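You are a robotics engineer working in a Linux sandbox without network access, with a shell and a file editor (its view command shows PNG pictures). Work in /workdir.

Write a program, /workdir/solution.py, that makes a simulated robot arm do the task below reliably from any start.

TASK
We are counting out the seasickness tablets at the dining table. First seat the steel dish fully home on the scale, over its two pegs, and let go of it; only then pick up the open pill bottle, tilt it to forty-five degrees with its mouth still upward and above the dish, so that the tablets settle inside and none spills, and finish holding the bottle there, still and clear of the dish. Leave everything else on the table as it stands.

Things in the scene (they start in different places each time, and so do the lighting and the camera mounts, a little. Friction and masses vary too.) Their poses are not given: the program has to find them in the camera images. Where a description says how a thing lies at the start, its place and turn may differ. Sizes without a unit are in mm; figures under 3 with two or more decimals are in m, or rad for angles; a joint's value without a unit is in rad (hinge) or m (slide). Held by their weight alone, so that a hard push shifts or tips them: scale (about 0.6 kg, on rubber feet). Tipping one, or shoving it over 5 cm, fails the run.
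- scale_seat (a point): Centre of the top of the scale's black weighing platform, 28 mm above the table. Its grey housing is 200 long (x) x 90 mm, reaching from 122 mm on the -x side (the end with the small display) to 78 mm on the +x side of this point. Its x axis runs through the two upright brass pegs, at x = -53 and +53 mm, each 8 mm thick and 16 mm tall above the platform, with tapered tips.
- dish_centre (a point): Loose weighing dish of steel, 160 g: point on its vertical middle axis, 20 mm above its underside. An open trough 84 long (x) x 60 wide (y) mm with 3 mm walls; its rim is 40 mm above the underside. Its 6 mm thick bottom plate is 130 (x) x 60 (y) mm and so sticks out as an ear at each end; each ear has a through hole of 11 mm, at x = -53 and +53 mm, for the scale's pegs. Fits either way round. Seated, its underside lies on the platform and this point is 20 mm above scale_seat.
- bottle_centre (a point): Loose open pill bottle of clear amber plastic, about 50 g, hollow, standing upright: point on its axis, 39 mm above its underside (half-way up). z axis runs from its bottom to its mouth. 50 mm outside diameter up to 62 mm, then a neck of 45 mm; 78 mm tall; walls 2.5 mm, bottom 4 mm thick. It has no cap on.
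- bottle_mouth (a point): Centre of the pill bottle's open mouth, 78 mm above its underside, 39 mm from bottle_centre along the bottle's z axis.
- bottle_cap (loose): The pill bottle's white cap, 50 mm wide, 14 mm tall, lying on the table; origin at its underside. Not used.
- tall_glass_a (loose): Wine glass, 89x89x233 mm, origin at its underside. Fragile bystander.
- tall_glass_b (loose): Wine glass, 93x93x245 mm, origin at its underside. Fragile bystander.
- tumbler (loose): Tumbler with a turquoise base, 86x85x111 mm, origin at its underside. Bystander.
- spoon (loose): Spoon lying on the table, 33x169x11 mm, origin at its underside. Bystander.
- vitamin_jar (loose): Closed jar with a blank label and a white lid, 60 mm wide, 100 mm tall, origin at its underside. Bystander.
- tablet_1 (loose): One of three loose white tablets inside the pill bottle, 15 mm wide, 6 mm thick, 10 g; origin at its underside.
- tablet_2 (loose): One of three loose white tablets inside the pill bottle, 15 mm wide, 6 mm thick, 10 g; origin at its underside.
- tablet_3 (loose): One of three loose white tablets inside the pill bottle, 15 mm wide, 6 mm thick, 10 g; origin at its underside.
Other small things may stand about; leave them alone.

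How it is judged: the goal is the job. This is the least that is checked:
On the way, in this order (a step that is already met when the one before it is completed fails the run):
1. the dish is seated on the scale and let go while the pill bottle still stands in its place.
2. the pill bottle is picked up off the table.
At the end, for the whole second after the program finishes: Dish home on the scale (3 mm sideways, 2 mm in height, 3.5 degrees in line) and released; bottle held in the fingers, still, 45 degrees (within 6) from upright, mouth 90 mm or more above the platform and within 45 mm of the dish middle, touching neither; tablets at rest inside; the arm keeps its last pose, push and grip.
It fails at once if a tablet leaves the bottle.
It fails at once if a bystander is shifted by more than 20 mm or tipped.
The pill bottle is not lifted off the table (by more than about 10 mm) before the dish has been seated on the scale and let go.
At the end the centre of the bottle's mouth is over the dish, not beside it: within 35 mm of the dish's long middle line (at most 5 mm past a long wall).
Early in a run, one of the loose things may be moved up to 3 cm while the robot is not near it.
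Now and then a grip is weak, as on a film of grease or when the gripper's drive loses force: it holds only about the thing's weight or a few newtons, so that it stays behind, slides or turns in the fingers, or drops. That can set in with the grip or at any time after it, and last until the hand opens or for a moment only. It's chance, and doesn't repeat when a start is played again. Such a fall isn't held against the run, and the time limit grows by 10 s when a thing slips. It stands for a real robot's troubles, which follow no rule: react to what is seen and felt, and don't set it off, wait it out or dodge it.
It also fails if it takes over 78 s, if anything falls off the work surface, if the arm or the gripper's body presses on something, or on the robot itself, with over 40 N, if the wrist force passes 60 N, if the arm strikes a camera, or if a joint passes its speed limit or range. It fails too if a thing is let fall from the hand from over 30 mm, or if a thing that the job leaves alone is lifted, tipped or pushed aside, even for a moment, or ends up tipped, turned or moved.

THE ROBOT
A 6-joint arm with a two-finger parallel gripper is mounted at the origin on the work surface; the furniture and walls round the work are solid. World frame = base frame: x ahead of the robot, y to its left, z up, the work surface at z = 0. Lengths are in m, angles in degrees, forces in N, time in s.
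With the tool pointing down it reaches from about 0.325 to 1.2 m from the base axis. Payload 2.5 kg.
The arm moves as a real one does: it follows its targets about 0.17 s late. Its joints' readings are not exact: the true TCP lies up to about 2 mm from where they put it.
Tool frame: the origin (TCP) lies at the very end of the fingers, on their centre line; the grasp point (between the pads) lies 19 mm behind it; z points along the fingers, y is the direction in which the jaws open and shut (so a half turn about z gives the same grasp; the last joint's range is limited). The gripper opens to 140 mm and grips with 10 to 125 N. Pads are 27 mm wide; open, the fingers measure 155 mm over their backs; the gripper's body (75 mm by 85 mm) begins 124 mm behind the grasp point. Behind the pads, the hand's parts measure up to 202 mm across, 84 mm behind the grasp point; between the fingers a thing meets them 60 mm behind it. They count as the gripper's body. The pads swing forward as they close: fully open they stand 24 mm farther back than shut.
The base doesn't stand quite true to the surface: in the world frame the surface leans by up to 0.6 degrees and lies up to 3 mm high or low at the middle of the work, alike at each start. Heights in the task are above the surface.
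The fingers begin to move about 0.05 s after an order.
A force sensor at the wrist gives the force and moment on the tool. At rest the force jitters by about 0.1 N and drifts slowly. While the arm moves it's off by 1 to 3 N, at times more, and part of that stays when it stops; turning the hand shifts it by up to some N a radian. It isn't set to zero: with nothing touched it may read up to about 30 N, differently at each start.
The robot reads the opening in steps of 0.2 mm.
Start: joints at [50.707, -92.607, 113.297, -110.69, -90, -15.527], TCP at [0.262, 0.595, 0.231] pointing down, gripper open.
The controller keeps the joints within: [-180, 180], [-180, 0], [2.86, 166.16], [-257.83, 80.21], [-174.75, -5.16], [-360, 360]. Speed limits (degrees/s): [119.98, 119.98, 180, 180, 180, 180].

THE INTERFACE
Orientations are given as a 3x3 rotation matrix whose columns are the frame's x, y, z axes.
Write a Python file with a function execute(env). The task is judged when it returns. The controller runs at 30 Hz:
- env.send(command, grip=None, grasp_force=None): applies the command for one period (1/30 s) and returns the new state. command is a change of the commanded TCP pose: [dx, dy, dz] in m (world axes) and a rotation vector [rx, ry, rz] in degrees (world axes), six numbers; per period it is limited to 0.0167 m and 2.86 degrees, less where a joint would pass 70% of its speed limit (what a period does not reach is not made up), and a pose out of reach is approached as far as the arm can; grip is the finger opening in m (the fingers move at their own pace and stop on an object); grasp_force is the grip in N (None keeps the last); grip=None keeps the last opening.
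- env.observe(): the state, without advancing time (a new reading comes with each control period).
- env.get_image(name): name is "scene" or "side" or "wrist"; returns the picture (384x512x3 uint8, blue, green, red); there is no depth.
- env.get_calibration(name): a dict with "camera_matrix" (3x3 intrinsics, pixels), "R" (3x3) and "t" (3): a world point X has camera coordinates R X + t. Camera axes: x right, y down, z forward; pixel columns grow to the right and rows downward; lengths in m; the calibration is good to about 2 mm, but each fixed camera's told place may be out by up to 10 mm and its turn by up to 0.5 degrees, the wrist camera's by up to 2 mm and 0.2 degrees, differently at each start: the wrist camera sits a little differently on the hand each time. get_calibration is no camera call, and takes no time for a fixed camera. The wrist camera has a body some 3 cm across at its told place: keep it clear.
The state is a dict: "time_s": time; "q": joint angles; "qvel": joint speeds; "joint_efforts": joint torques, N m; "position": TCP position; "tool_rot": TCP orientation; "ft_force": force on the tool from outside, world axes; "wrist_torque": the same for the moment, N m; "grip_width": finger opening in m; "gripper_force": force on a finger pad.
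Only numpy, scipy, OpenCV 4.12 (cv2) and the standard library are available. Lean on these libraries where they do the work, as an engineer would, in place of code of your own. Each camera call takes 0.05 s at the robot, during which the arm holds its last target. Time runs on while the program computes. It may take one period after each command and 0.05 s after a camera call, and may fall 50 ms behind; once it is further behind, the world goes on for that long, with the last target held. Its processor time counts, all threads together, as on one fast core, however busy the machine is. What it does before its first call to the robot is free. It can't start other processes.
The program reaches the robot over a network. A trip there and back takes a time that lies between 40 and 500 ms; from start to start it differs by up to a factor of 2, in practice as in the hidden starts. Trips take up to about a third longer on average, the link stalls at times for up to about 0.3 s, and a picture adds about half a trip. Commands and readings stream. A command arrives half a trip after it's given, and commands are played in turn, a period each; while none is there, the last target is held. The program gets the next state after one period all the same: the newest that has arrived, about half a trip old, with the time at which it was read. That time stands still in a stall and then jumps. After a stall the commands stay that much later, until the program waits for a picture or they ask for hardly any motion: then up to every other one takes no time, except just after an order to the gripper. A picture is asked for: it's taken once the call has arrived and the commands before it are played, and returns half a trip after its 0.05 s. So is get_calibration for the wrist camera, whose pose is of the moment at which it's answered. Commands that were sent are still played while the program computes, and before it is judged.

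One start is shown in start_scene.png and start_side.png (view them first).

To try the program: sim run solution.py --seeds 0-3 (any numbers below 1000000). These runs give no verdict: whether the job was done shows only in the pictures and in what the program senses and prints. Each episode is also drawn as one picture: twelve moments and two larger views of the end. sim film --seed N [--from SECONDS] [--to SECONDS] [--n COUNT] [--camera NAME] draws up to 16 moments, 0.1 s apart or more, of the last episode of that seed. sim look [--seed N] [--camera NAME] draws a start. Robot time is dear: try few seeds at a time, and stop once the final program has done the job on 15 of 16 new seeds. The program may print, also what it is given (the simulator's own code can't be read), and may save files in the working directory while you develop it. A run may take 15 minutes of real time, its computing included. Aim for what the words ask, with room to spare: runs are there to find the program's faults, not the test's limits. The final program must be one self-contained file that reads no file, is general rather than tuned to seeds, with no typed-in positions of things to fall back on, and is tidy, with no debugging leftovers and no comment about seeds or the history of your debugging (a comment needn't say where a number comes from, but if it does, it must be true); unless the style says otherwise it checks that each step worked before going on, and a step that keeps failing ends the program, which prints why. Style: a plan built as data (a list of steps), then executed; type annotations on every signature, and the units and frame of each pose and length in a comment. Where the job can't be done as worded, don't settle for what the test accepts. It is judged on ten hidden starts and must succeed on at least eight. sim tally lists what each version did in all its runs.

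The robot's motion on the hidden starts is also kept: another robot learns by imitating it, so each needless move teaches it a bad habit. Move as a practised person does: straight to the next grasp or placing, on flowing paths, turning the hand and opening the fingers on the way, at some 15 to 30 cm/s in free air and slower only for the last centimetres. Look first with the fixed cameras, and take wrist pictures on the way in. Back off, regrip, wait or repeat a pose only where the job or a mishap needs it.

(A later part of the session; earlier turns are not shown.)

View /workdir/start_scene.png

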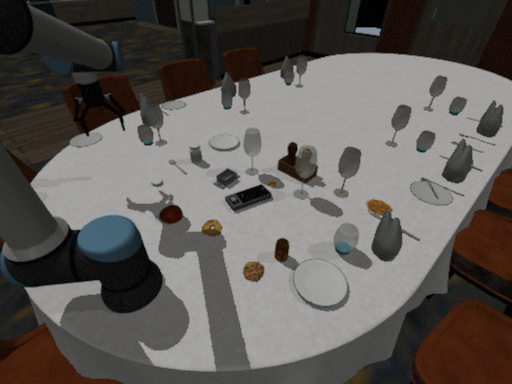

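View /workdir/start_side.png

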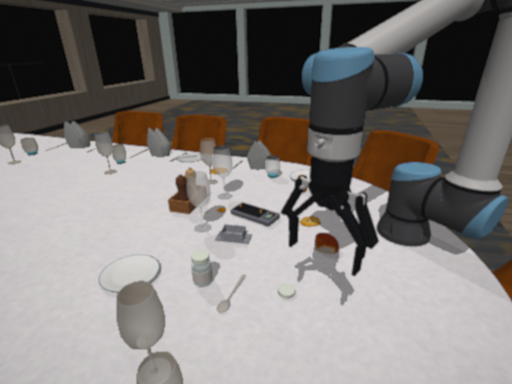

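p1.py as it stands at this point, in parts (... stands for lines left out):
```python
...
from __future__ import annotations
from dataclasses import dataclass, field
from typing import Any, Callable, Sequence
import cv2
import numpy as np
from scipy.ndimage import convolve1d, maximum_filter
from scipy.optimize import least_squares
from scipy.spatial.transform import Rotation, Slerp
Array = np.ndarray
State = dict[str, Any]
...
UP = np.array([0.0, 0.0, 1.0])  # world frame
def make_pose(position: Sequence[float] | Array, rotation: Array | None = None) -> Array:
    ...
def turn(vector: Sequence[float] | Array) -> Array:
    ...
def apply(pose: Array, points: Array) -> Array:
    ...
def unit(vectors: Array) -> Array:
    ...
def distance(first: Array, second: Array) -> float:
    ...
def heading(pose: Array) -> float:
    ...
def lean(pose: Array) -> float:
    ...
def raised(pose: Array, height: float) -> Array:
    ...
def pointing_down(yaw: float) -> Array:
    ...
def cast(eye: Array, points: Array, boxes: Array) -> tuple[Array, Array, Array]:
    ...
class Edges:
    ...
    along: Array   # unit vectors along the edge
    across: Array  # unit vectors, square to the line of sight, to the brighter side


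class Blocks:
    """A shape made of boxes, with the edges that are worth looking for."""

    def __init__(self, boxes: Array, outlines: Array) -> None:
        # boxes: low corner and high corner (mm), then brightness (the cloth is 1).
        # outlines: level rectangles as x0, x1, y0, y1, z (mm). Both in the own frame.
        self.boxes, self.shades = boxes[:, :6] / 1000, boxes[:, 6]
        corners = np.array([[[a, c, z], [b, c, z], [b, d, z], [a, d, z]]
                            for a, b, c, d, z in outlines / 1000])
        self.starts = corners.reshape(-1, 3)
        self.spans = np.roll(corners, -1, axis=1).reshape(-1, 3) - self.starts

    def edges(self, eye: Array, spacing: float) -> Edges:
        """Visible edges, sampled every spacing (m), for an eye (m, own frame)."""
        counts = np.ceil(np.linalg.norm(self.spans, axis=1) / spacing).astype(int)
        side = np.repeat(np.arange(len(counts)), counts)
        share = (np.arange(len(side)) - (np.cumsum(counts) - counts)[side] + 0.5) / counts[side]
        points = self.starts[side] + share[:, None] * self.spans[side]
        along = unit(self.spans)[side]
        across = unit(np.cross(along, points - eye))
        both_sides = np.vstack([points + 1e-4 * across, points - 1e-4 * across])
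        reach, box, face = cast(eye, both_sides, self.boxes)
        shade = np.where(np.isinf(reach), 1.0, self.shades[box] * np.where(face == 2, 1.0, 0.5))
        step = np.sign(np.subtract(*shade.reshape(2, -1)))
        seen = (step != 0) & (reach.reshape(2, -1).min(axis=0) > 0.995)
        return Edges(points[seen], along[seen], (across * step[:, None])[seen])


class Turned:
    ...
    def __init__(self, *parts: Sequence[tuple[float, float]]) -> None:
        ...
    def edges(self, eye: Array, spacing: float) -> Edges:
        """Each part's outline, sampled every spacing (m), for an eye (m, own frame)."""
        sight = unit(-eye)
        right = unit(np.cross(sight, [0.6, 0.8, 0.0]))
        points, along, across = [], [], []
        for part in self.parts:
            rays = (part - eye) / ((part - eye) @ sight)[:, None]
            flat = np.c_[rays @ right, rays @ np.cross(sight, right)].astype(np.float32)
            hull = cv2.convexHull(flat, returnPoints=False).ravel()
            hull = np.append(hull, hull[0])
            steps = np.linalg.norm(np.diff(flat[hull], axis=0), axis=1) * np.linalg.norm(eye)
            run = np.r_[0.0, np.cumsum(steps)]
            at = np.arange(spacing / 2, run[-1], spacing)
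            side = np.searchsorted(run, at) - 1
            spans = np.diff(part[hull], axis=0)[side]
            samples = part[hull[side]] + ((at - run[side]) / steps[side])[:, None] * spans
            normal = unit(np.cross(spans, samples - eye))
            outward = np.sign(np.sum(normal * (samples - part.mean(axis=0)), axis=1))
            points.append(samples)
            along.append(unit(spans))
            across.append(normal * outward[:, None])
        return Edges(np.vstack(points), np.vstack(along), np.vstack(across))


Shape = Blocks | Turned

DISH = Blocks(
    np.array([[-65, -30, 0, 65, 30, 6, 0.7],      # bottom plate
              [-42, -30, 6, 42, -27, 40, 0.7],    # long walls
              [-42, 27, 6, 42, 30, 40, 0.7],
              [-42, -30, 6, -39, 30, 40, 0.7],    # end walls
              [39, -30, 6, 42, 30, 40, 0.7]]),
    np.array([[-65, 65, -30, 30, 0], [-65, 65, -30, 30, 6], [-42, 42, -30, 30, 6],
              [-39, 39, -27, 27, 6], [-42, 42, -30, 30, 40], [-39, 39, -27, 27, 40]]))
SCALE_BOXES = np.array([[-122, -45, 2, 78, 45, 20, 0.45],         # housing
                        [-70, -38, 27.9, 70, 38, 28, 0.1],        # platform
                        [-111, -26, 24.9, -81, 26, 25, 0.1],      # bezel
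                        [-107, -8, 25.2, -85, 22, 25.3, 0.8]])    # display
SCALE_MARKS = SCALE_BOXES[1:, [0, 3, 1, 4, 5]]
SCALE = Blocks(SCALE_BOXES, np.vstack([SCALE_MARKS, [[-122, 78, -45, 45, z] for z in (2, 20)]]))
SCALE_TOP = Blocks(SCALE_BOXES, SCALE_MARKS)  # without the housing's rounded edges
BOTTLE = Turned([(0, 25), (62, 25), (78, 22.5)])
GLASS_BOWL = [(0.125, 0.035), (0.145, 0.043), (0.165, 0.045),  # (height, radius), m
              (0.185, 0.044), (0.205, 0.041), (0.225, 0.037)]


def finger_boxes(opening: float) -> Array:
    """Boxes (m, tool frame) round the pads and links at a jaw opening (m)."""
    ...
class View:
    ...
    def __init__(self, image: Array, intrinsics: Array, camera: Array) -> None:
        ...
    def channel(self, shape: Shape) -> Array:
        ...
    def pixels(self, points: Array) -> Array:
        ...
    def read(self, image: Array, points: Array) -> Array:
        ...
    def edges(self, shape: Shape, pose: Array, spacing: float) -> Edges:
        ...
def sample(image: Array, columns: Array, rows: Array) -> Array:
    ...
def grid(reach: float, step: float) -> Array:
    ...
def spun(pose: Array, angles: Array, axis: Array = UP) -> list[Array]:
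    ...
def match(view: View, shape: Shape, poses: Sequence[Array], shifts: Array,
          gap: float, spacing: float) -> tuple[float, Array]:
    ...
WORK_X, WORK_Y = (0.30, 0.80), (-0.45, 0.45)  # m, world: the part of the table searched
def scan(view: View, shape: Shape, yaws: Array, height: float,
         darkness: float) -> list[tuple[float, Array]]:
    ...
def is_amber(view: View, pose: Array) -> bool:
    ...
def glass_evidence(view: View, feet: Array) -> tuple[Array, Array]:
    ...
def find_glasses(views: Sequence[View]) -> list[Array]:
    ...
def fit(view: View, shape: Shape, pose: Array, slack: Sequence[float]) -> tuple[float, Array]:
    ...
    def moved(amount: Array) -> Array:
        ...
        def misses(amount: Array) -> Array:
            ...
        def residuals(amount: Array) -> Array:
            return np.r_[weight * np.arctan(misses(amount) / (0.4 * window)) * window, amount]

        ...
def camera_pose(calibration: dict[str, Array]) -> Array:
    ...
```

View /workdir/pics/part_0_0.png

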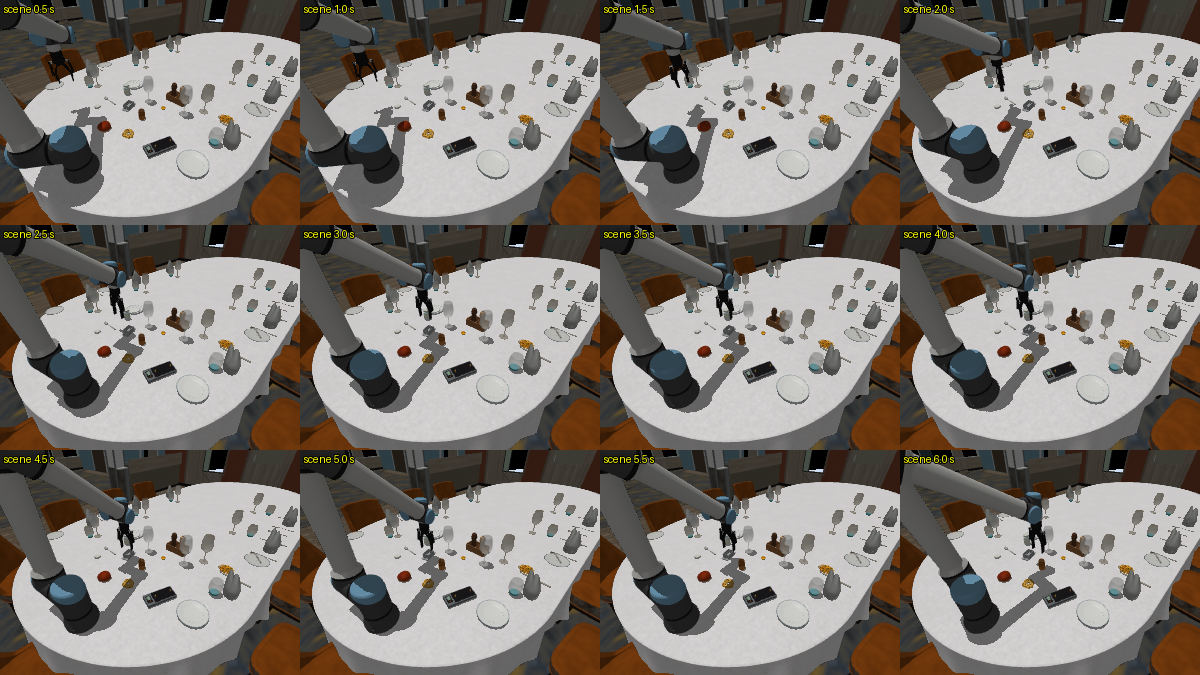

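```bash
cd /workdir; python3 - <<'E'
s=open('p1.py').read()
s=s.replace("def __init__(self, boxes: Array, outlines: Array) -> None:","def __init__(self, boxes: Array, outlines: Array, ground: float = 1.0) -> None:")
s=s.replace("""        self.boxes, self.shades = boxes[:, :6] / 1000, boxes[:, 6]
""","""        # ground: the brightness of what lies behind the shape.
        self.boxes, self.shades, self.ground = boxes[:, :6] / 1000, boxes[:, 6], ground
""")
s=s.replace("shade = np.where(np.isinf(reach), 1.0, self.shades[box] * np.where(face == 2, 1.0, 0.5))","shade = self.shades[box] * np.where(face == 2, 1.0, 0.5)\n        shade[np.isinf(reach)] = self.ground")
a=s.index("DISH = Blocks("); b=s.index("SCALE_BOXES =")
s=s[:a]+'''DISH_BOXES = np.array([[-65, -30, 0, 65, 30, 6, 0.7],      # bottom plate
                       [-42, -30, 6, 42, -27, 40, 0.7],    # long walls
                       [-42, 27, 6, 42, 30, 40, 0.7],
                       [-42, -30, 6, -39, 30, 40, 0.7],    # end walls
                       [39, -30, 6, 42, 30, 40, 0.7]])
DISH_LINES = np.array([[-65, 65, -30, 30, 0], [-65, 65, -30, 30, 6], [-42, 42, -30, 30, 6],
                       [-39, 39, -27, 27, 6], [-42, 42, -30, 30, 40], [-39, 39, -27, 27, 40]])
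DISH = Blocks(DISH_BOXES, DISH_LINES)
DISH_ON_BLACK = Blocks(DISH_BOXES, DISH_LINES, ground=0.1)
DISH_BLOCKER = np.array([[-0.068, -0.033, 0, 0.068, 0.033, 0.006],  # m, with a margin
                         [-0.045, -0.033, 0, 0.045, 0.033, 0.040]])
'''+s[b:]
s=s.replace("[-107, -8, 25.2, -85, 22, 25.3, 0.8]])    # display","[-107.3, -8.1, 25.2, -84.9, 22.1, 25.3, 0.8]])  # display")
s=s.replace("Turned([(0, 25), (62, 25), (78, 22.5)])","Turned([(0, 24.5), (62, 24.5), (78, 22)])")
s=s.replace("np.r_[weight * np.arctan(misses(amount) / (0.4 * window)) * window, amount]","np.r_[0.4 * window * weight * np.arctan(misses(amount) / (0.4 * window)), amount]")
open('p1.py','w').write(s)
E
cat > p2.py <<'E'

# -------------------------------------------------------------------- motion

PERIOD = 1 / 30         # s
TRAVEL_SPEED = 0.28     # m/s, in free air
NEAR_SPEED = 0.13       # m/s, on to and away from a thing
TURN_SPEED = 1.15       # rad/s
WRIST = np.array([0.0, 0.0, -0.36])  # m, tool frame: where the last two joint axes meet
WRIST_RADIUS = 0.38     # m: nearer to the base axis than this the arm is cramped
CLEARANCE = 0.02        # m, wanted between what moves and what stands

Leg = tuple[Array, float]  # a tool pose to go to, and the speed (m/s) on the way there


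def trajectory(start: Array, legs: Sequence[Leg], blend: float = 0.55) -> Array:
    """Tool poses, one per period, along the legs; corners are rounded over blend (s)."""
    poses = np.array([start] + [pose for pose, _ in legs])
    rotations = Rotation.from_matrix(poses[:, :3, :3])
    lengths = np.linalg.norm(np.diff(poses[:, :3, 3], axis=0), axis=1)
    angles = (rotations[1:] * rotations[:-1].inv()).magnitude()
    durations = np.maximum(lengths / [speed for _, speed in legs], angles / TURN_SPEED) + 1e-3
    knots = np.r_[0.0, np.cumsum(durations)]
    window = np.hanning(2 * round(blend / PERIOD / 2) + 1)
    margin = (len(window) // 2 - 1) * PERIOD
    times = np.arange(PERIOD - margin, knots[-1] + margin + PERIOD, PERIOD).clip(0, knots[-1])
    positions = np.column_stack([np.interp(times, knots, poses[:, k, 3]) for k in range(3)])
    quaternions = Slerp(knots, rotations)(times).as_quat()
    flips = np.sign(np.sum(quaternions[1:] * quaternions[:-1], axis=1))
    quaternions[1:] *= np.cumprod(flips)[:, None]
    smooth = convolve1d(np.c_[positions, quaternions], window / window.sum(), axis=0, mode="nearest")
    path = np.tile(np.eye(4), (len(times), 1, 1))
    path[:, :3, 3], path[:, :3, :3] = smooth[:, :3], Rotation.from_quat(smooth[:, 3:]).as_matrix()
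    return path


def hand_spheres(opening: float) -> Array:
    """Spheres (x, y, z, radius; m, tool frame) that stand for the hand at a jaw opening (m)."""
    half = opening / 2
    finger = np.array([[0, half + 0.004, -0.016, 0.015], [0, half + 0.008, -0.055, 0.02],
                       [0, half / 2 + 0.04, -0.10, 0.026], [0, 0.03, -0.145, 0.04]])
    body = [[0, 0, -0.19, 0.048], [0, 0, -0.25, 0.05], [0, 0, -0.32, 0.065],
            [0.075, 0, -0.224, 0.025]]  # the last is the camera
    return np.vstack([finger, finger * [1, -1, 1, 1], body])


# Spheres (x, y, z, radius; m, own frame) that stand for a thing while it is carried.
DISH_SPHERES = np.array([[x, y, 0.014, 0.014] for x in (-0.055, -0.02, 0.02, 0.055)
                         for y in (-0.02, 0.02)])
BOTTLE_SPHERES = np.array([[0, 0, 0.022, 0.029], [0, 0, 0.055, 0.027]])


def crowding(path: Array, spheres: Array, obstacles: Array) -> Array:
    """For each tool pose, by how much (m) it falls short of the room it should have.

    obstacles: upright cylinders as x, y, radius, bottom, top (m, world).
    """
    def placed(points: Array) -> Array:
        return np.einsum("nij,kj->nki", path[:, :3, :3], points) + path[:, None, :3, 3]

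    centres = placed(spheres[:, :3])[:, :, None]
    out = np.linalg.norm(centres[..., :2] - obstacles[:, :2], axis=-1) - obstacles[:, 2]
    over = np.maximum(obstacles[:, 3] - centres[..., 2], centres[..., 2] - obstacles[:, 4])
    gaps = np.hypot(out.clip(0), over.clip(0)) + np.maximum(out, over).clip(None, 0)
    short = (CLEARANCE + spheres[:, 3, None] - gaps).max(axis=1).clip(0).sum(axis=1)
    return short + (WRIST_RADIUS - np.linalg.norm(placed(WRIST[None])[:, 0, :2], axis=1)).clip(0)


def route(start: Array, goal: Array, rise: float, drop: float,
          spheres: Array, obstacles: Array) -> Array:
    """The most direct roomy path between tool poses, that leaves straight up by rise (m)
    and comes straight down by drop (m). It bows sideways or upward only to make room."""
    first, last = raised(start, rise), raised(goal, drop)
    span = last[:3, 3] - first[:3, 3]
    aside = unit(np.cross(UP, span))
    rotation = Rotation.from_matrix(last[:3, :3] @ first[:3, :3].T).as_rotvec()

    def bowed(sideways: float, upward: float) -> Array:
        legs = [(make_pose(first[:3, 3] + share * span
                           + np.sin(np.pi * share) * (sideways * aside + upward * UP),
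                           turn(share * rotation) @ first[:3, :3]), TRAVEL_SPEED)
                for share in np.linspace(0, 1, 7)[1:]]
        return trajectory(start, [(first, NEAR_SPEED), *legs, (goal, NEAR_SPEED)])

    def cost(option: tuple[float, float, Array]) -> float:
        sideways, upward, path = option
        return abs(sideways) + upward + 3 * float(crowding(path[::3], spheres, obstacles).sum())

    options = [(sideways, upward, bowed(sideways, upward))
               for sideways in (0.0, 0.03, -0.03, 0.06, -0.06, 0.1, -0.1)
               for upward in (0.0, 0.025, 0.05)]
    return min(options, key=cost)[2]


class Failure(Exception):
    """A step did not do what it should."""


class Robot:
    """The arm, the gripper and the cameras."""

    def __init__(self, env: Any) -> None:
        self.env = env
        calibration = env.get_calibration("wrist")
        self.state: State = env.observe()
        self.target = self.tool()  # the commanded tool pose
        self.intrinsics = np.asarray(calibration["camera_matrix"])
        self.mount = np.linalg.inv(self.target) @ camera_pose(calibration)  # camera, tool frame

    def tool(self) -> Array:
        """The tool pose as last read."""
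        return make_pose(self.state["position"], self.state["tool_rot"])

    def follow(self, path: Array, stop: Callable[[], bool] = lambda: False) -> bool:
        """Play tool poses, one per period. Gives False if stop() cut the move short."""
        for pose in path:
            rotation = Rotation.from_matrix(pose[:3, :3] @ self.target[:3, :3].T)
            self.state = self.env.send(np.r_[pose[:3, 3] - self.target[:3, 3],
                                             rotation.as_rotvec(degrees=True)])
            self.target = pose
            if stop():
                return False
        return True

    def move(self, *legs: Leg, stop: Callable[[], bool] = lambda: False, blend: float = 0.4) -> bool:
        """Follow the legs from the commanded pose, rounding corners over blend (s)."""
        return self.follow(trajectory(self.target, legs, blend), stop)

    def wait(self, limit: float, until: Callable[[], bool] = lambda: False) -> bool:
        """Stand for at most limit (s). Gives whether until() came true."""
        return not self.follow(np.tile(self.target, (round(limit / PERIOD), 1, 1)), until)

    def arrive(self) -> None:
        """Let the arm catch up with its target; if it cannot, count on from where it is."""
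        if not self.wait(1.2, lambda: np.abs(self.tool() - self.target).max() < 0.0008):
            self.target = self.tool()

    def jaws(self, opening: float, force: float | None = None) -> None:
        """Order a jaw opening (m) and a grip (N), without waiting for them."""
        self.state = self.env.send(np.zeros(6), grip=opening, grasp_force=force)

    def fixed_view(self, name: str) -> View:
        calibration = self.env.get_calibration(name)
        return View(self.env.get_image(name), np.asarray(calibration["camera_matrix"]),
                    camera_pose(calibration))

    def wrist_view(self) -> View:
        self.arrive()
        image = self.env.get_image("wrist")
        self.state = self.env.observe()
        view = View(image, self.intrinsics, self.tool() @ self.mount)
        view.blockers.append((self.tool(), finger_boxes(self.state["grip_width"])))
        return view


# ----------------------------------------------------------------------- job

DISH_WIDTH, BOTTLE_WIDTH = 0.060, 0.050       # m, between the pads
DISH_OPENING, BOTTLE_OPENING = 0.088, 0.080   # m, jaw openings on the way in
DISH_GRIP, BOTTLE_GRIP = 30.0, 25.0           # N
DISH_HOLD, BOTTLE_HOLD = 0.011, 0.021         # m, TCP above the thing's underside
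DISH_LOOK, BOTTLE_LOOK = 0.06, 0.09           # m above the grasp pose, for the wrist picture
PLATFORM = 0.028      # m, above the table
HOVER = 0.05          # m, the dish's underside above the platform, for the wrist picture
CARRY = 0.08          # m, a carried thing's underside above the table
MOUTH = np.array([0.0, 0.0, 0.078])  # m, bottle frame
MOUTH_HEIGHT = 0.14   # m, above the platform at the end
TILT = np.radians(45)
X, Y = np.eye(3)[:2]  # axes of whichever frame they are used in

# Slack for fit(): along x, y, z (m) and about them (rad), in the thing's own frame.
LEVEL = (0.003, 0.003, 0.003, 0.005, 0.005, 0.05)
STANDING = (0.003, 0.003, 0.001, 0.002, 0.002, 0.001)
ANY_WAY = (0.004, 0.004, 0.006, 0.1, 0.1, 0.05)
IN_JAWS = (0.003, 0.002, 0.003, 0.005, 0.03, 0.01)


@dataclass
class Job:
    """What is known so far. Poses are in the world frame, apart from held."""
    robot: Robot
    scale: Array = field(default_factory=lambda: np.eye(4))
    dish: Array = field(default_factory=lambda: np.eye(4))
    bottle: Array = field(default_factory=lambda: np.eye(4))
    glasses: list[Array] = field(default_factory=list)     # feet, m
    held: Array = field(default_factory=lambda: np.eye(4))  # the gripped thing, tool frame
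    pour: Array = field(default_factory=lambda: np.eye(4))  # the bottle at the end
    dropped: bool = False  # the thing to be gripped next has left the hand on its own

    def obstacles(self, *names: str) -> Array:
        """Cylinders (x, y, radius, bottom, top; m, world) for the glasses and the named things."""
        rows = [[*foot[:2], *part] for foot in self.glasses
                for part in ((0.06, 0.10, 0.25), (0.015, 0.0, 0.10))]
        if "scale" in names:
            rows += [[*apply(self.scale, x * X)[:2], 0.055, 0.0, 0.04] for x in (-0.08, -0.02, 0.04)]
        if "dish" in names:
            rows.append([*self.dish[:2, 3], 0.052, 0.0, self.dish[2, 3] + 0.04])
        if "bottle" in names:
            rows.append([*self.bottle[:2, 3], 0.04, 0.0, 0.08])
        return np.array(rows)

    def seat(self) -> Array:
        """The dish's pose when home. Its x axis, like the camera, is at the display's end."""
        return make_pose(apply(self.scale, PLATFORM * UP), turn((heading(self.scale) + np.pi) * UP))

    def tool_for(self, pose: Array) -> Array:
        """The tool pose that puts the gripped thing at a pose."""
        return pose @ np.linalg.inv(self.held)


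def grasp(pose: Array, hold: float) -> Array:
    """Tool pose that grips a thing from above across its y axis, hold (m) above its underside."""
    return pose @ make_pose(hold * UP, pointing_down(0.0))


def require(condition: bool, complaint: str) -> None:
    if not condition:
        raise Failure(complaint)


def close_on(job: Job, pose: Array, hold: float, width: float, force: float) -> None:
    """Come down on a thing at pose, and grip it hold (m) above its underside,
    where it is width (m) across, with force (N)."""
    robot, goal = job.robot, grasp(pose, hold)
    lined_up = goal @ make_pose(-0.85 * (robot.target[2, 3] - goal[2, 3]) * UP)
    rest = robot.state["ft_force"][2]
    free = robot.move((lined_up, NEAR_SPEED), (goal, NEAR_SPEED),
                      stop=lambda: robot.state["ft_force"][2] - rest > 10)
    require(free, "the fingers met something on the way down")
    robot.jaws(0.0, force)
    robot.wait(1.5, lambda: robot.state["gripper_force"] > 0.7 * force)
    require(abs(robot.state["grip_width"] - width) < 0.005, "the jaws did not close on it")
    job.held = np.linalg.inv(goal) @ pose


def carry(job: Job, goal: Array, width: float, spheres: Array, obstacles: Array) -> bool:
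    """Lift the gripped thing, width (m) across, and bring it to the pose goal.
    Gives False if it leaves the jaws on the way."""
    robot = job.robot
    load = np.c_[apply(job.held, spheres[:, :3]), spheres[:, 3]]
    rise = max(0.0, CARRY - (robot.target @ job.held)[2, 3])
    path = route(robot.target, job.tool_for(goal), rise, 0.0,
                 np.vstack([hand_spheres(width), load]), obstacles)
    return robot.follow(path, lambda: robot.state["grip_width"] < width - 0.008)


def survey(job: Job) -> None:
    """Find everything roughly with the fixed cameras."""
    scene, side = job.robot.fixed_view("scene"), job.robot.fixed_view("side")
    job.glasses = find_glasses([scene, side])
    scales = scan(scene, SCALE, np.radians(np.arange(0, 360, 12)), PLATFORM, 0.42)
    require(bool(scales) and scales[0][0] > 0.4, "no scale in sight")
    job.scale = scales[0][1]
    bottles = [pose for score, pose in scan(scene, BOTTLE, np.zeros(1), 0.04, 0.8)
               if score > 0.35 and is_amber(scene, pose)]
    require(bool(bottles), "no pill bottle in sight")
    job.bottle = bottles[0]
    dishes = [pose for score, pose in scan(scene, DISH, np.radians(np.arange(0, 180, 12)), 0.02, 0.85)
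              if score > 0.3 and distance(pose, job.bottle) > 0.05
              and distance(pose, job.scale @ make_pose(-0.022 * X)) > 0.08]
    require(bool(dishes), "no dish in sight")
    job.dish = dishes[0]


def dish_way_round(job: Job, dish: Array) -> Array:
    """The dish's pose or its half turn, whichever is handier to grip and to seat."""
    def cost(pose: Array) -> float:
        cramp = crowding(grasp(pose, DISH_HOLD)[None], hand_spheres(DISH_OPENING), job.obstacles())
        return 50 * float(cramp[0]) - float(pose[:3, 0] @ job.seat()[:3, 0])

    return min(spun(dish, np.array([0.0, np.pi])), key=cost)


def reach_dish(job: Job) -> None:
    """Go to just above the dish, and place it exactly with the wrist camera."""
    robot = job.robot
    job.dish = dish_way_round(job, job.dish)
    robot.jaws(DISH_OPENING)
    robot.follow(route(robot.target, raised(grasp(job.dish, DISH_HOLD), DISH_LOOK), 0.0, 0.045,
                       hand_spheres(DISH_OPENING), job.obstacles("bottle", "scale")))
    view = robot.wrist_view()
    _, rough = match(view, DISH, spun(job.dish, np.radians(np.arange(-18, 19, 3))),
                     grid(0.046, 0.002), 0.0016, 0.01)
    support, job.dish = fit(view, DISH, rough, LEVEL)
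    LOG("dish", _, support, job.dish, view=view, shape=DISH)
    require(support > 0.6, "the dish is not where it was seen")


def grip_dish(job: Job) -> None:
    close_on(job, job.dish, DISH_HOLD, DISH_WIDTH, DISH_GRIP)


def carry_dish(job: Job) -> None:
    require(carry(job, raised(job.seat(), HOVER), DISH_WIDTH, DISH_SPHERES,
                  job.obstacles("bottle", "scale")), "the dish slipped out of the jaws")


def sight_pegs(job: Job) -> None:
    """Place the held dish and the scale in one picture, so the camera's errors cancel."""
    view = job.robot.wrist_view()
    tool = job.robot.tool()
    expected = tool @ job.held
    slides = np.array([x * expected[:3, 0] + z * UP for x in np.arange(-0.012, 0.0121, 0.0015)
                       for z in np.arange(-0.024, 0.007, 0.003)])
    s0, rough = match(view, DISH_ON_BLACK, spun(expected, np.radians(np.arange(-24, 25, 3)), Y),
                     slides, 0.001, 0.008)
    support, dish = fit(view, DISH_ON_BLACK, rough, IN_JAWS)
    LOG("held", s0, support, np.linalg.inv(expected) @ dish, view=view, shape=DISH_ON_BLACK, at=dish)
    require(support > 0.55, "the dish is not seen in the jaws")
    job.held = np.linalg.inv(tool) @ dish
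    view.blockers.append((dish, DISH_BLOCKER))
    _, rough = match(view, SCALE_END, spun(job.scale, np.radians(np.arange(-8, 9, 2))),
                     grid(0.04, 0.002), 0.0016, 0.005)
    support, scale = fit(view, SCALE_TOP, rough, LEVEL)
    LOG("scale", _, support, np.linalg.inv(job.scale) @ scale, view=view, shape=SCALE_TOP, at=scale)
    require(support > 0.7, "the scale is not seen below the dish")
    job.scale = scale


def seat_dish(job: Job) -> None:
    """Lower the dish over the pegs until the platform is felt."""
    robot, home = job.robot, job.tool_for(job.seat())
    rest = robot.state["ft_force"][2]

    def pressed(force: float) -> Callable[[], bool]:
        return lambda: robot.state["ft_force"][2] - rest > force

    if robot.move((raised(home, 0.028), NEAR_SPEED), (raised(home, 0.018), 0.05),
                  (raised(home, 0.002), 0.035), stop=pressed(6.0)):
        robot.move((raised(home, -0.007), 0.008), stop=pressed(3.0), blend=0.1)
    height = robot.tool()[2, 3] - home[2, 3]
    LOG("seat", height, robot.state["ft_force"][2] - rest)
    require(height < 0.005, "the dish caught on a peg")


def release_dish(job: Job) -> None:
    """Let go, and see that the dish lies home."""
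    robot = job.robot
    robot.target = robot.tool()
    robot.jaws(DISH_OPENING)
    require(robot.wait(1.5, lambda: robot.state["grip_width"] > DISH_WIDTH + 0.008),
            "the jaws did not open")
    view = robot.wrist_view()
    support, job.dish = fit(view, DISH_ON_BLACK, job.seat(), IN_JAWS)
    view.blockers.append((job.dish, DISH_BLOCKER))
    s2, job.scale = fit(view, SCALE_TOP, job.scale, LEVEL)
    error = np.linalg.inv(job.seat()) @ job.dish
    LOG("home", support, s2, error, view=view, shape=DISH_ON_BLACK, at=job.dish)
    require(support > 0.55 and distance(error, np.eye(4)) < 0.003 and error[2, 3] < 0.005
            and lean(error) < np.radians(3), "the dish does not lie home")


def plan_pour(job: Job) -> None:
    """Choose the jaws' direction round the bottle, and the side to which it will lean.

    It leans across the jaws, so that it rests on a pad and its weight does not turn it.
    """
    mouth = job.seat()[:3, 3] + MOUTH_HEIGHT * UP
    obstacles = job.obstacles("scale", "dish")
    options = []
    for swing in np.radians(np.arange(-90, 91, 15)):
        upright = make_pose(job.bottle[:3, 3], turn((heading(job.robot.target) + swing) * UP))
        for side in (-1, 1):
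            rotation = upright[:3, :3] @ turn(side * TILT * X)
            pour = make_pose(mouth - rotation @ MOUTH, rotation)
            tools = np.array([grasp(upright, BOTTLE_HOLD), grasp(pour, BOTTLE_HOLD)])
            travel = np.linalg.norm(apply(tools[1], WRIST) - apply(tools[0], WRIST))
            cramp = crowding(tools, hand_spheres(BOTTLE_OPENING) + [0, 0, 0, 0.015], obstacles).sum()
            options.append((0.3 * abs(swing) + travel + 40 * cramp, upright, pour))
    _, job.bottle, job.pour = min(options, key=lambda option: option[0])


def reach_bottle(job: Job) -> None:
    """Go to just above the bottle, and place it exactly with the wrist camera."""
    robot = job.robot
    plan_pour(job)
    goal = raised(grasp(job.bottle, BOTTLE_HOLD), BOTTLE_LOOK)
    robot.follow(route(robot.target, goal, max(0.0, goal[2, 3] - robot.target[2, 3]), 0.0,
                       hand_spheres(DISH_OPENING), job.obstacles()))
    view = robot.wrist_view()
    score, rough = match(view, BOTTLE, [job.bottle], grid(0.06, 0.002), 0.002, 0.004)
    support, job.bottle = fit(view, BOTTLE, rough, STANDING)
    LOG("bottle", score, support, job.bottle, view=view, shape=BOTTLE)
    require(score > 0.4 and support > 0.7, "the bottle is not standing where it was seen")


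def grip_bottle(job: Job) -> None:
    close_on(job, job.bottle, BOTTLE_HOLD, BOTTLE_WIDTH, BOTTLE_GRIP)


def tilt_bottle(job: Job) -> None:
    require(carry(job, job.pour, BOTTLE_WIDTH, BOTTLE_SPHERES, job.obstacles("scale", "dish")),
            "the bottle slipped out of the jaws")


def confirm_hold(job: Job) -> None:
    view = job.robot.wrist_view()
    support, bottle = fit(view, BOTTLE, job.robot.tool() @ job.held, IN_JAWS)
    LOG("hold", support, np.linalg.inv(job.pour) @ bottle, view=view, shape=BOTTLE, at=bottle)
    job.robot.wait(0.5)


def execute(env: Any) -> None:
    job = Job(Robot(env))
    for step in (survey, reach_dish, grip_dish, carry_dish, sight_pegs, seat_dish, release_dish,
                 reach_bottle, grip_bottle, tilt_bottle, confirm_hold):
        try:
            step(job)
            LOG(step.__name__, job.robot.state["time_s"])
        except Failure as failure:
            print(step.__name__, failure)
            return
E
python3 - <<'E'
s=open('/workdir/p1.py').read()
s=s.replace("BOTTLE = Turned","SCALE_END = Blocks(SCALE_BOXES, SCALE_MARKS[1:])  # what a dish held above leaves in sight\nBOTTLE = Turned")
open('/workdir/p1.py','w').write(s)
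E
cat > devtail.py <<'E'

import pickle, os
_execute=execute; _shots=[]; _cur=[None]
def LOG(name,*a,view=None,shape=None,at=None):
    o=[]
    for x in a:
        if isinstance(x,np.ndarray) and x.shape==(4,4):
            o.append(f"{(x[:3,3]*1000).round(1)} r{Rotation.from_matrix(x[:3,:3]).as_euler('xyz',degrees=True).round(1)}"); at=x if at is None else at
        else: o.append(f'{x:.4g}' if not isinstance(x,str) else x)
    print(name,*o)
    if view is not None:
        _shots.append((name,view.colour.astype('uint8'),view.pixels(apply(at,view.edges(shape,at,.004).points)),view.projection,view.eye,list(view.blockers),at))
class W:
    def __init__(s,e): s.e=e; s.log=[]; s.pics=[]
    def send(s,c,**k):
        r=s.e.send(c,**k); s.log.append((c,k,r)); return r
    def observe(s): return s.e.observe()
    def get_calibration(s,n): return s.e.get_calibration(n)
    def get_image(s,n):
        im=s.e.get_image(n); s.pics.append((n,im,s.e.get_calibration(n) if n!='wrist' else None,s.e.observe())); return im
def execute(env):
    w=W(env)
    try: _execute(w)
    finally:
        k=len([f for f in os.listdir('data') if f.startswith('r')]); print('saved r%d'%k)
        pickle.dump((w.log,w.pics,_shots),open(f'data/r{k}.pkl','wb'))
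E
cat > shots.py <<'E'
import pickle,cv2,numpy as np,sys
ims=[]
for k in sys.argv[1:]:
    for n,im,px,*_ in pickle.load(open(f'data/r{k}.pkl','rb'))[2]:
        im=(255*(im/255)**.7).astype('uint8'); f=1.25 if len(sys.argv)<3 else 1
        im=cv2.resize(im,None,fx=f,fy=f)
        for p in px: cv2.circle(im,tuple(np.round((p+.5)*f-.5).astype(int).tolist()),1,(0,255,0),-1)
        cv2.putText(im,f'{k} {n}',(5,20),0,.6,(0,0,255),2); ims.append(im)
c=3 if len(ims)<10 else 4
while len(ims)%c: ims.append(ims[0]*0)
cv2.imwrite('m.png',np.vstack([np.hstack(ims[i:i+c]) for i in range(0,len(ims),c)]))
E
cat p1.py p2.py devtail.py > dev.py; sim run dev.py --seeds 0-0 && python3 shots.py 0
```

View /workdir/m.png

```text
seed 0: ran (21.02 s, 0.86 s of it while the program computed)
  peaks (forces smoothed over 0.04 s; joint_speed as a share of its limit): {'wrist_N': 13.13, 'joint_speed': 0.49}
  printed:
    survey 0.0333
    dish 0.5236 0.92 [570.3 250.8  -0.9] r[  -0.    -0.  -164.1]
    reach_dish 4.142
    grip_dish 5.358
    carry_dish 8.325
    held 0.3759 0.7478 [ 0.4  0.9 -1. ] r[ 0.  -0.6 -0.1]
    scale 0.8599 0.9946 [ 0.9 -0.3 -0.4] r[ 0.  -0.   2.1]
    sight_pegs 8.742
    seat -0.001023 4.821
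    seat_dish 10.63
    home 0.7783 1 [-0.5  0.5 -0.4] r[-0.   0.6 -0. ]
    release_dish 12.14
    bottle 0.852 0.8269 [ 5.398e+02  6.050e+01 -3.000e-01] r[ -0.    0.  158.3]
    reach_bottle 14.83
    grip_bottle 16.2
    tilt_bottle 18.6
    hold 1 [-0.4  0.7 -0.2] r[0.  1.2 0. ]
    confirm_hold 19.67
    saved r0
seed 0 drawn, picture: /workdir/pics/film_18_0.png
1 run
```

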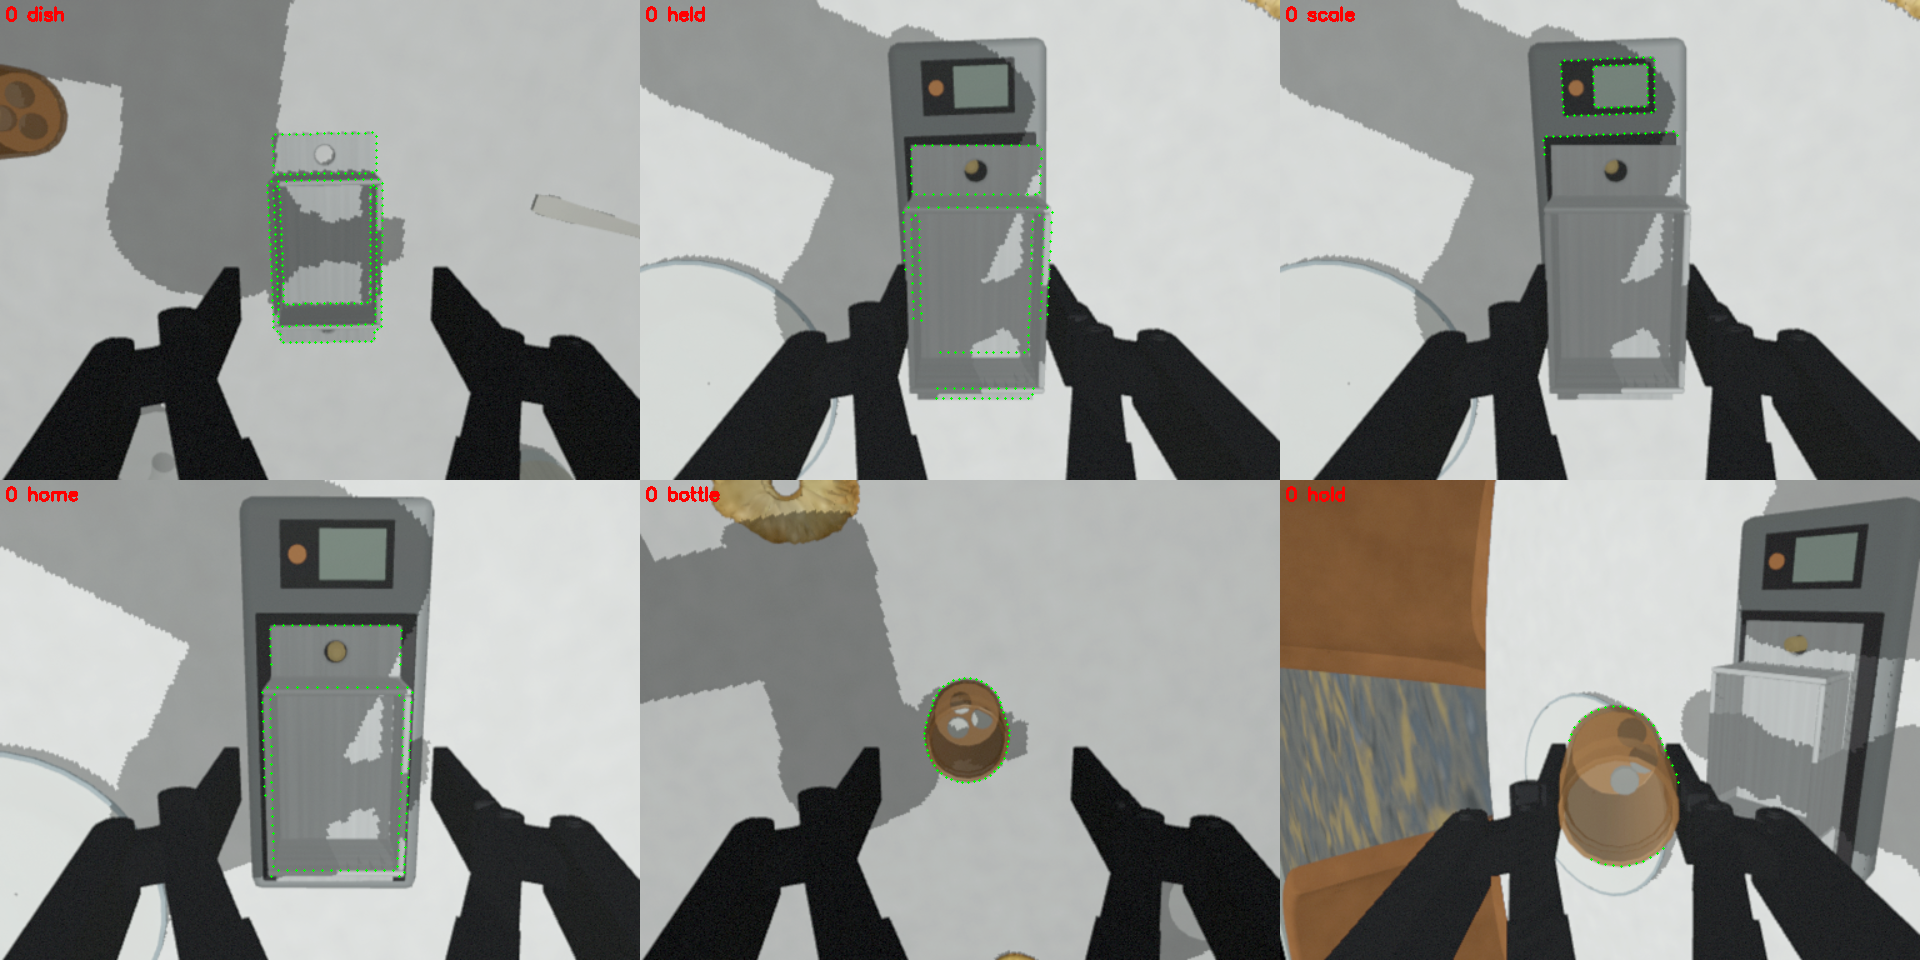

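```bash
cd /workdir; cat > tr.py <<'E'
import pickle,numpy as np,sys
np.set_printoptions(precision=1,suppress=True,linewidth=150)
log=pickle.load(open(f'data/r{sys.argv[1]}.pkl','rb'))[0]
for c,k,s in log[::int(sys.argv[4])]:
    if float(sys.argv[2])<s['time_s']<float(sys.argv[3]): print(f"{s['time_s']:.2f}",s['position']*1000,s['ft_force'],f"w {s['grip_width']*1000:.1f} F {s['gripper_force']:.1f} v {np.linalg.norm(c[:3])*30:.3f}",k or '')
E
python3 tr.py 0 4.6 6 2; python3 tr.py 0 9.2 12.6 2; python3 -c "
import pickle,cv2,numpy as np
o=[]
for n,im,px,*_ in [pickle.load(open('data/r0.pkl','rb'))[2][i] for i in (1,3)]:
    im=cv2.resize(cv2.convertScaleAbs(im,alpha=2),None,fx=4,fy=4,interpolation=cv2.INTER_CUBIC)
    for p in px: cv2.circle(im,tuple(np.round((p+.5)*4-.5).astype(int).tolist()),2,(0,255,0),-1)
    o.append(im[380:1360,750:1420])
cv2.imwrite('m.png',np.hstack(o))"
```

View /workdir/m.png

View /workdir/pics/film_18_0.png

```text
4.66 [572.2 254.6  65.8] [  2.    4.2 -12.1] w 87.9 F 0.0 v 0.129 
4.73 [571.6 253.1  59.9] [  2.1   4.  -11.6] w 87.9 F 0.0 v 0.130 
4.79 [571.1 252.1  53.9] [  1.4   4.1 -12.6] w 87.9 F 0.0 v 0.126 
4.86 [570.8 251.5  46.1] [  2.1   3.9 -12.6] w 87.9 F 0.0 v 0.106 
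4.93 [570.6 251.2  36.9] [  2.3   5.3 -12.3] w 87.9 F 0.0 v 0.068 
5.00 [570.5 251.   28.9] [  2.3   4.  -12.9] w 87.9 F 0.0 v 0.028 
5.06 [570.3 250.9  22.5] [  1.6   3.9 -13.8] w 87.9 F 0.0 v 0.005 
5.13 [570.2 250.8  16.5] [  0.8   4.3 -14.3] w 87.9 F 0.0 v 0.000 {'grip': 0.0, 'grasp_force': 30.0}
5.19 [570.1 250.8  13.5] [  1.4   3.8 -13.5] w 87.9 F 0.0 v 0.000 
5.26 [570.1 250.8  11.6] [  1.8   4.3 -13.1] w 78.1 F 0.0 v 0.000 
5.33 [570.2 250.8  10.7] [  1.7   3.7 -12.2] w 61.6 F 0.8 v 0.000 
5.40 [570.7 250.9  10.8] [-1.   4.2 -1.7] w 58.9 F 31.5 v 0.001 
5.47 [570.9 250.9  10.8] [-1.6  4.   0.3] w 58.9 F 31.6 v 0.008 
5.53 [571.  250.9  10.8] [-1.5  3.8  0.2] w 58.9 F 31.6 v 0.027 
5.60 [570.9 250.9  10.9] [ 2.9  4.8 -8.6] w 58.9 F 31.0 v 0.057 
5.67 [570.4 250.8  11. ] [  1.9   4.6 -14.9] w 58.9 F 30.4 v 0.089 
5.72 [570.1 250.8  12.1] [  2.    4.1 -15.1] w 58.9 F 30.4 v 0.114 
5.80 [570.  250.8  15.3] [  2.    4.4 -15.3] w 58.9 F 30.4 v 0.127 
5.87 [569.9 250.8  20.1] [  1.9   3.8 -15.3] w 58.9 F 30.4 v 0.130 
5.92 [570.  250.8  25.7] [  2.2   4.5 -14.1] w 58.9 F 30.4 v 0.130 
9.22 [ 429.4 -242.    83.5] [  1.1   5.8 -14.6] w 58.9 F 30.4 v 0.070 
9.29 [ 429.7 -242.    78.6] [  1.7   5.8 -14.8] w 58.9 F 30.4 v 0.052 
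9.36 [ 429.9 -241.9   73.1] [  1.6   6.3 -14.7] w 58.9 F 30.4 v 0.044 
9.43 [ 430.  -241.7   68. ] [  1.5   6.1 -14.1] w 58.9 F 30.4 v 0.039 
9.45 [ 430.  -241.7   66.3] [  1.5   6.  -14.5] w 58.9 F 30.4 v 0.036 
9.57 [ 430.1 -241.7   59.8] [  1.7   5.6 -15. ] w 58.9 F 30.4 v 0.035 
9.63 [ 430.1 -241.6   57.4] [  1.9   5.7 -14.6] w 58.9 F 30.4 v 0.035 
9.70 [ 430.2 -241.7   55.5] [  1.5   5.9 -14.6] w 58.9 F 30.4 v 0.034 
9.77 [ 430.2 -241.7   53.3] [  1.4   6.1 -14.5] w 58.9 F 30.4 v 0.029 
9.83 [ 430.2 -241.7   51.2] [  1.5   6.  -14.4] w 58.9 F 30.4 v 0.019 
9.90 [ 430.2 -241.7   48.9] [  1.    6.1 -14.8] w 58.9 F 30.4 v 0.008 
9.97 [ 430.2 -241.7   46.7] [  0.7   6.  -15.2] w 58.9 F 30.4 v 0.001 
10.03 [ 430.1 -241.7   44.8] [  1.5   6.5 -15.3] w 58.9 F 30.4 v 0.002 
10.10 [ 430.1 -241.7   43.3] [  1.6   6.  -14.9] w 58.9 F 30.4 v 0.008 
10.16 [ 430.1 -241.7   42.4] [  1.4   6.3 -15. ] w 58.9 F 30.4 v 0.008 
10.23 [ 430.1 -241.7   41.7] [  1.2   6.1 -14.7] w 58.9 F 30.4 v 0.008 
10.30 [ 430.2 -241.7   41.2] [  1.5   5.7 -14.5] w 58.9 F 30.4 v 0.008 
10.36 [ 430.2 -241.7   40.7] [  1.5   5.6 -14.7] w 58.9 F 30.4 v 0.008 
10.43 [ 430.2 -241.7   40.1] [  1.6   5.9 -14.6] w 58.9 F 30.4 v 0.008 
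10.50 [ 430.2 -241.7   39.6] [  1.5   5.9 -14.4] w 58.9 F 30.4 v 0.008 
10.56 [ 430.2 -241.7   39.1] [  1.5   5.9 -14.6] w 58.9 F 30.4 v 0.008 
10.63 [ 430.2 -241.8   38.6] [ 1.6  6.5 -9.8] w 58.9 F 30.8 v 0.008 
10.70 [ 430.4 -241.9   38.2] [ 1.2  8.1 -4.1] w 58.9 F 31.3 v 0.000 
10.76 [ 430.6 -242.2   38.1] [ 1.9  4.7 -9.4] w 59.8 F 10.6 v 0.000 
10.83 [ 430.3 -241.9   37.3] [  1.2   5.8 -12.7] w 77.2 F 0.0 v 0.000 
10.90 [ 430.3 -241.8   37. ] [  1.5   5.9 -12.6] w 87.7 F 0.0 v 0.000 
10.97 [ 430.3 -241.8   36.9] [  1.4   6.  -12.7] w 87.9 F 0.0 v 0.000 
11.03 [ 430.3 -241.8   36.9] [  1.4   5.9 -12.6] w 87.9 F 0.0 v 0.000 
11.10 [ 430.3 -241.8   36.9] [  1.4   5.8 -12.7] w 87.9 F 0.0 v 0.000 
11.17 [ 430.3 -241.8   36.8] [  1.3   5.9 -12.6] w 87.9 F 0.0 v 0.000 
11.23 [ 430.3 -241.8   36.8] [  1.5   6.  -12.7] w 87.9 F 0.0 v 0.000 
11.29 [ 430.3 -241.8   36.8] [  1.4   5.9 -12.7] w 87.9 F 0.0 v 0.000 
11.36 [ 430.3 -241.9   36.8] [  1.4   6.  -12.7] w 87.9 F 0.0 v 0.000 
11.43 [ 430.3 -241.8   36.9] [  1.4   6.1 -12.7] w 87.9 F 0.0 v 0.000 
11.50 [ 430.3 -241.8   36.9] [  1.4   6.  -12.7] w 87.9 F 0.0 v 0.000 
11.56 [ 430.3 -241.8   36.8] [  1.4   5.9 -12.6] w 87.9 F 0.0 v 0.000 
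11.63 [ 430.3 -241.8   36.8] [  1.3   5.9 -12.6] w 87.9 F 0.0 v 0.000 
11.70 [ 430.3 -241.8   36.8] [  1.4   5.9 -12.8] w 87.9 F 0.0 v 0.000 
11.77 [ 430.3 -241.9   36.8] [  1.4   5.9 -12.7] w 87.9 F 0.0 v 0.000 
11.83 [ 430.3 -241.8   36.8] [  1.4   5.9 -12.7] w 87.9 F 0.0 v 0.000 
11.90 [ 430.3 -241.8   36.8] [  1.5   5.9 -12.7] w 87.9 F 0.0 v 0.000 
11.96 [ 430.3 -241.8   36.8] [  1.4   5.9 -12.7] w 87.9 F 0.0 v 0.000 
12.24 [ 430.3 -241.8   36.8] [  1.4   5.9 -12.8] w 87.9 F 0.0 v 0.001 
12.31 [ 430.3 -241.8   36.8] [  1.4   5.9 -12.6] w 87.9 F 0.0 v 0.008 
12.38 [ 430.3 -241.8   36.9] [  1.4   6.1 -12.7] w 87.9 F 0.0 v 0.027 
12.44 [ 430.3 -241.8   37. ] [  1.3   6.1 -12.8] w 87.9 F 0.0 v 0.057 
12.51 [ 430.2 -241.8   37.4] [  1.4   6.3 -13.2] w 87.9 F 0.0 v 0.089 
12.58 [ 430.2 -241.7   39.1] [  1.5   6.2 -13.3] w 87.9 F 0.0 v 0.114
```

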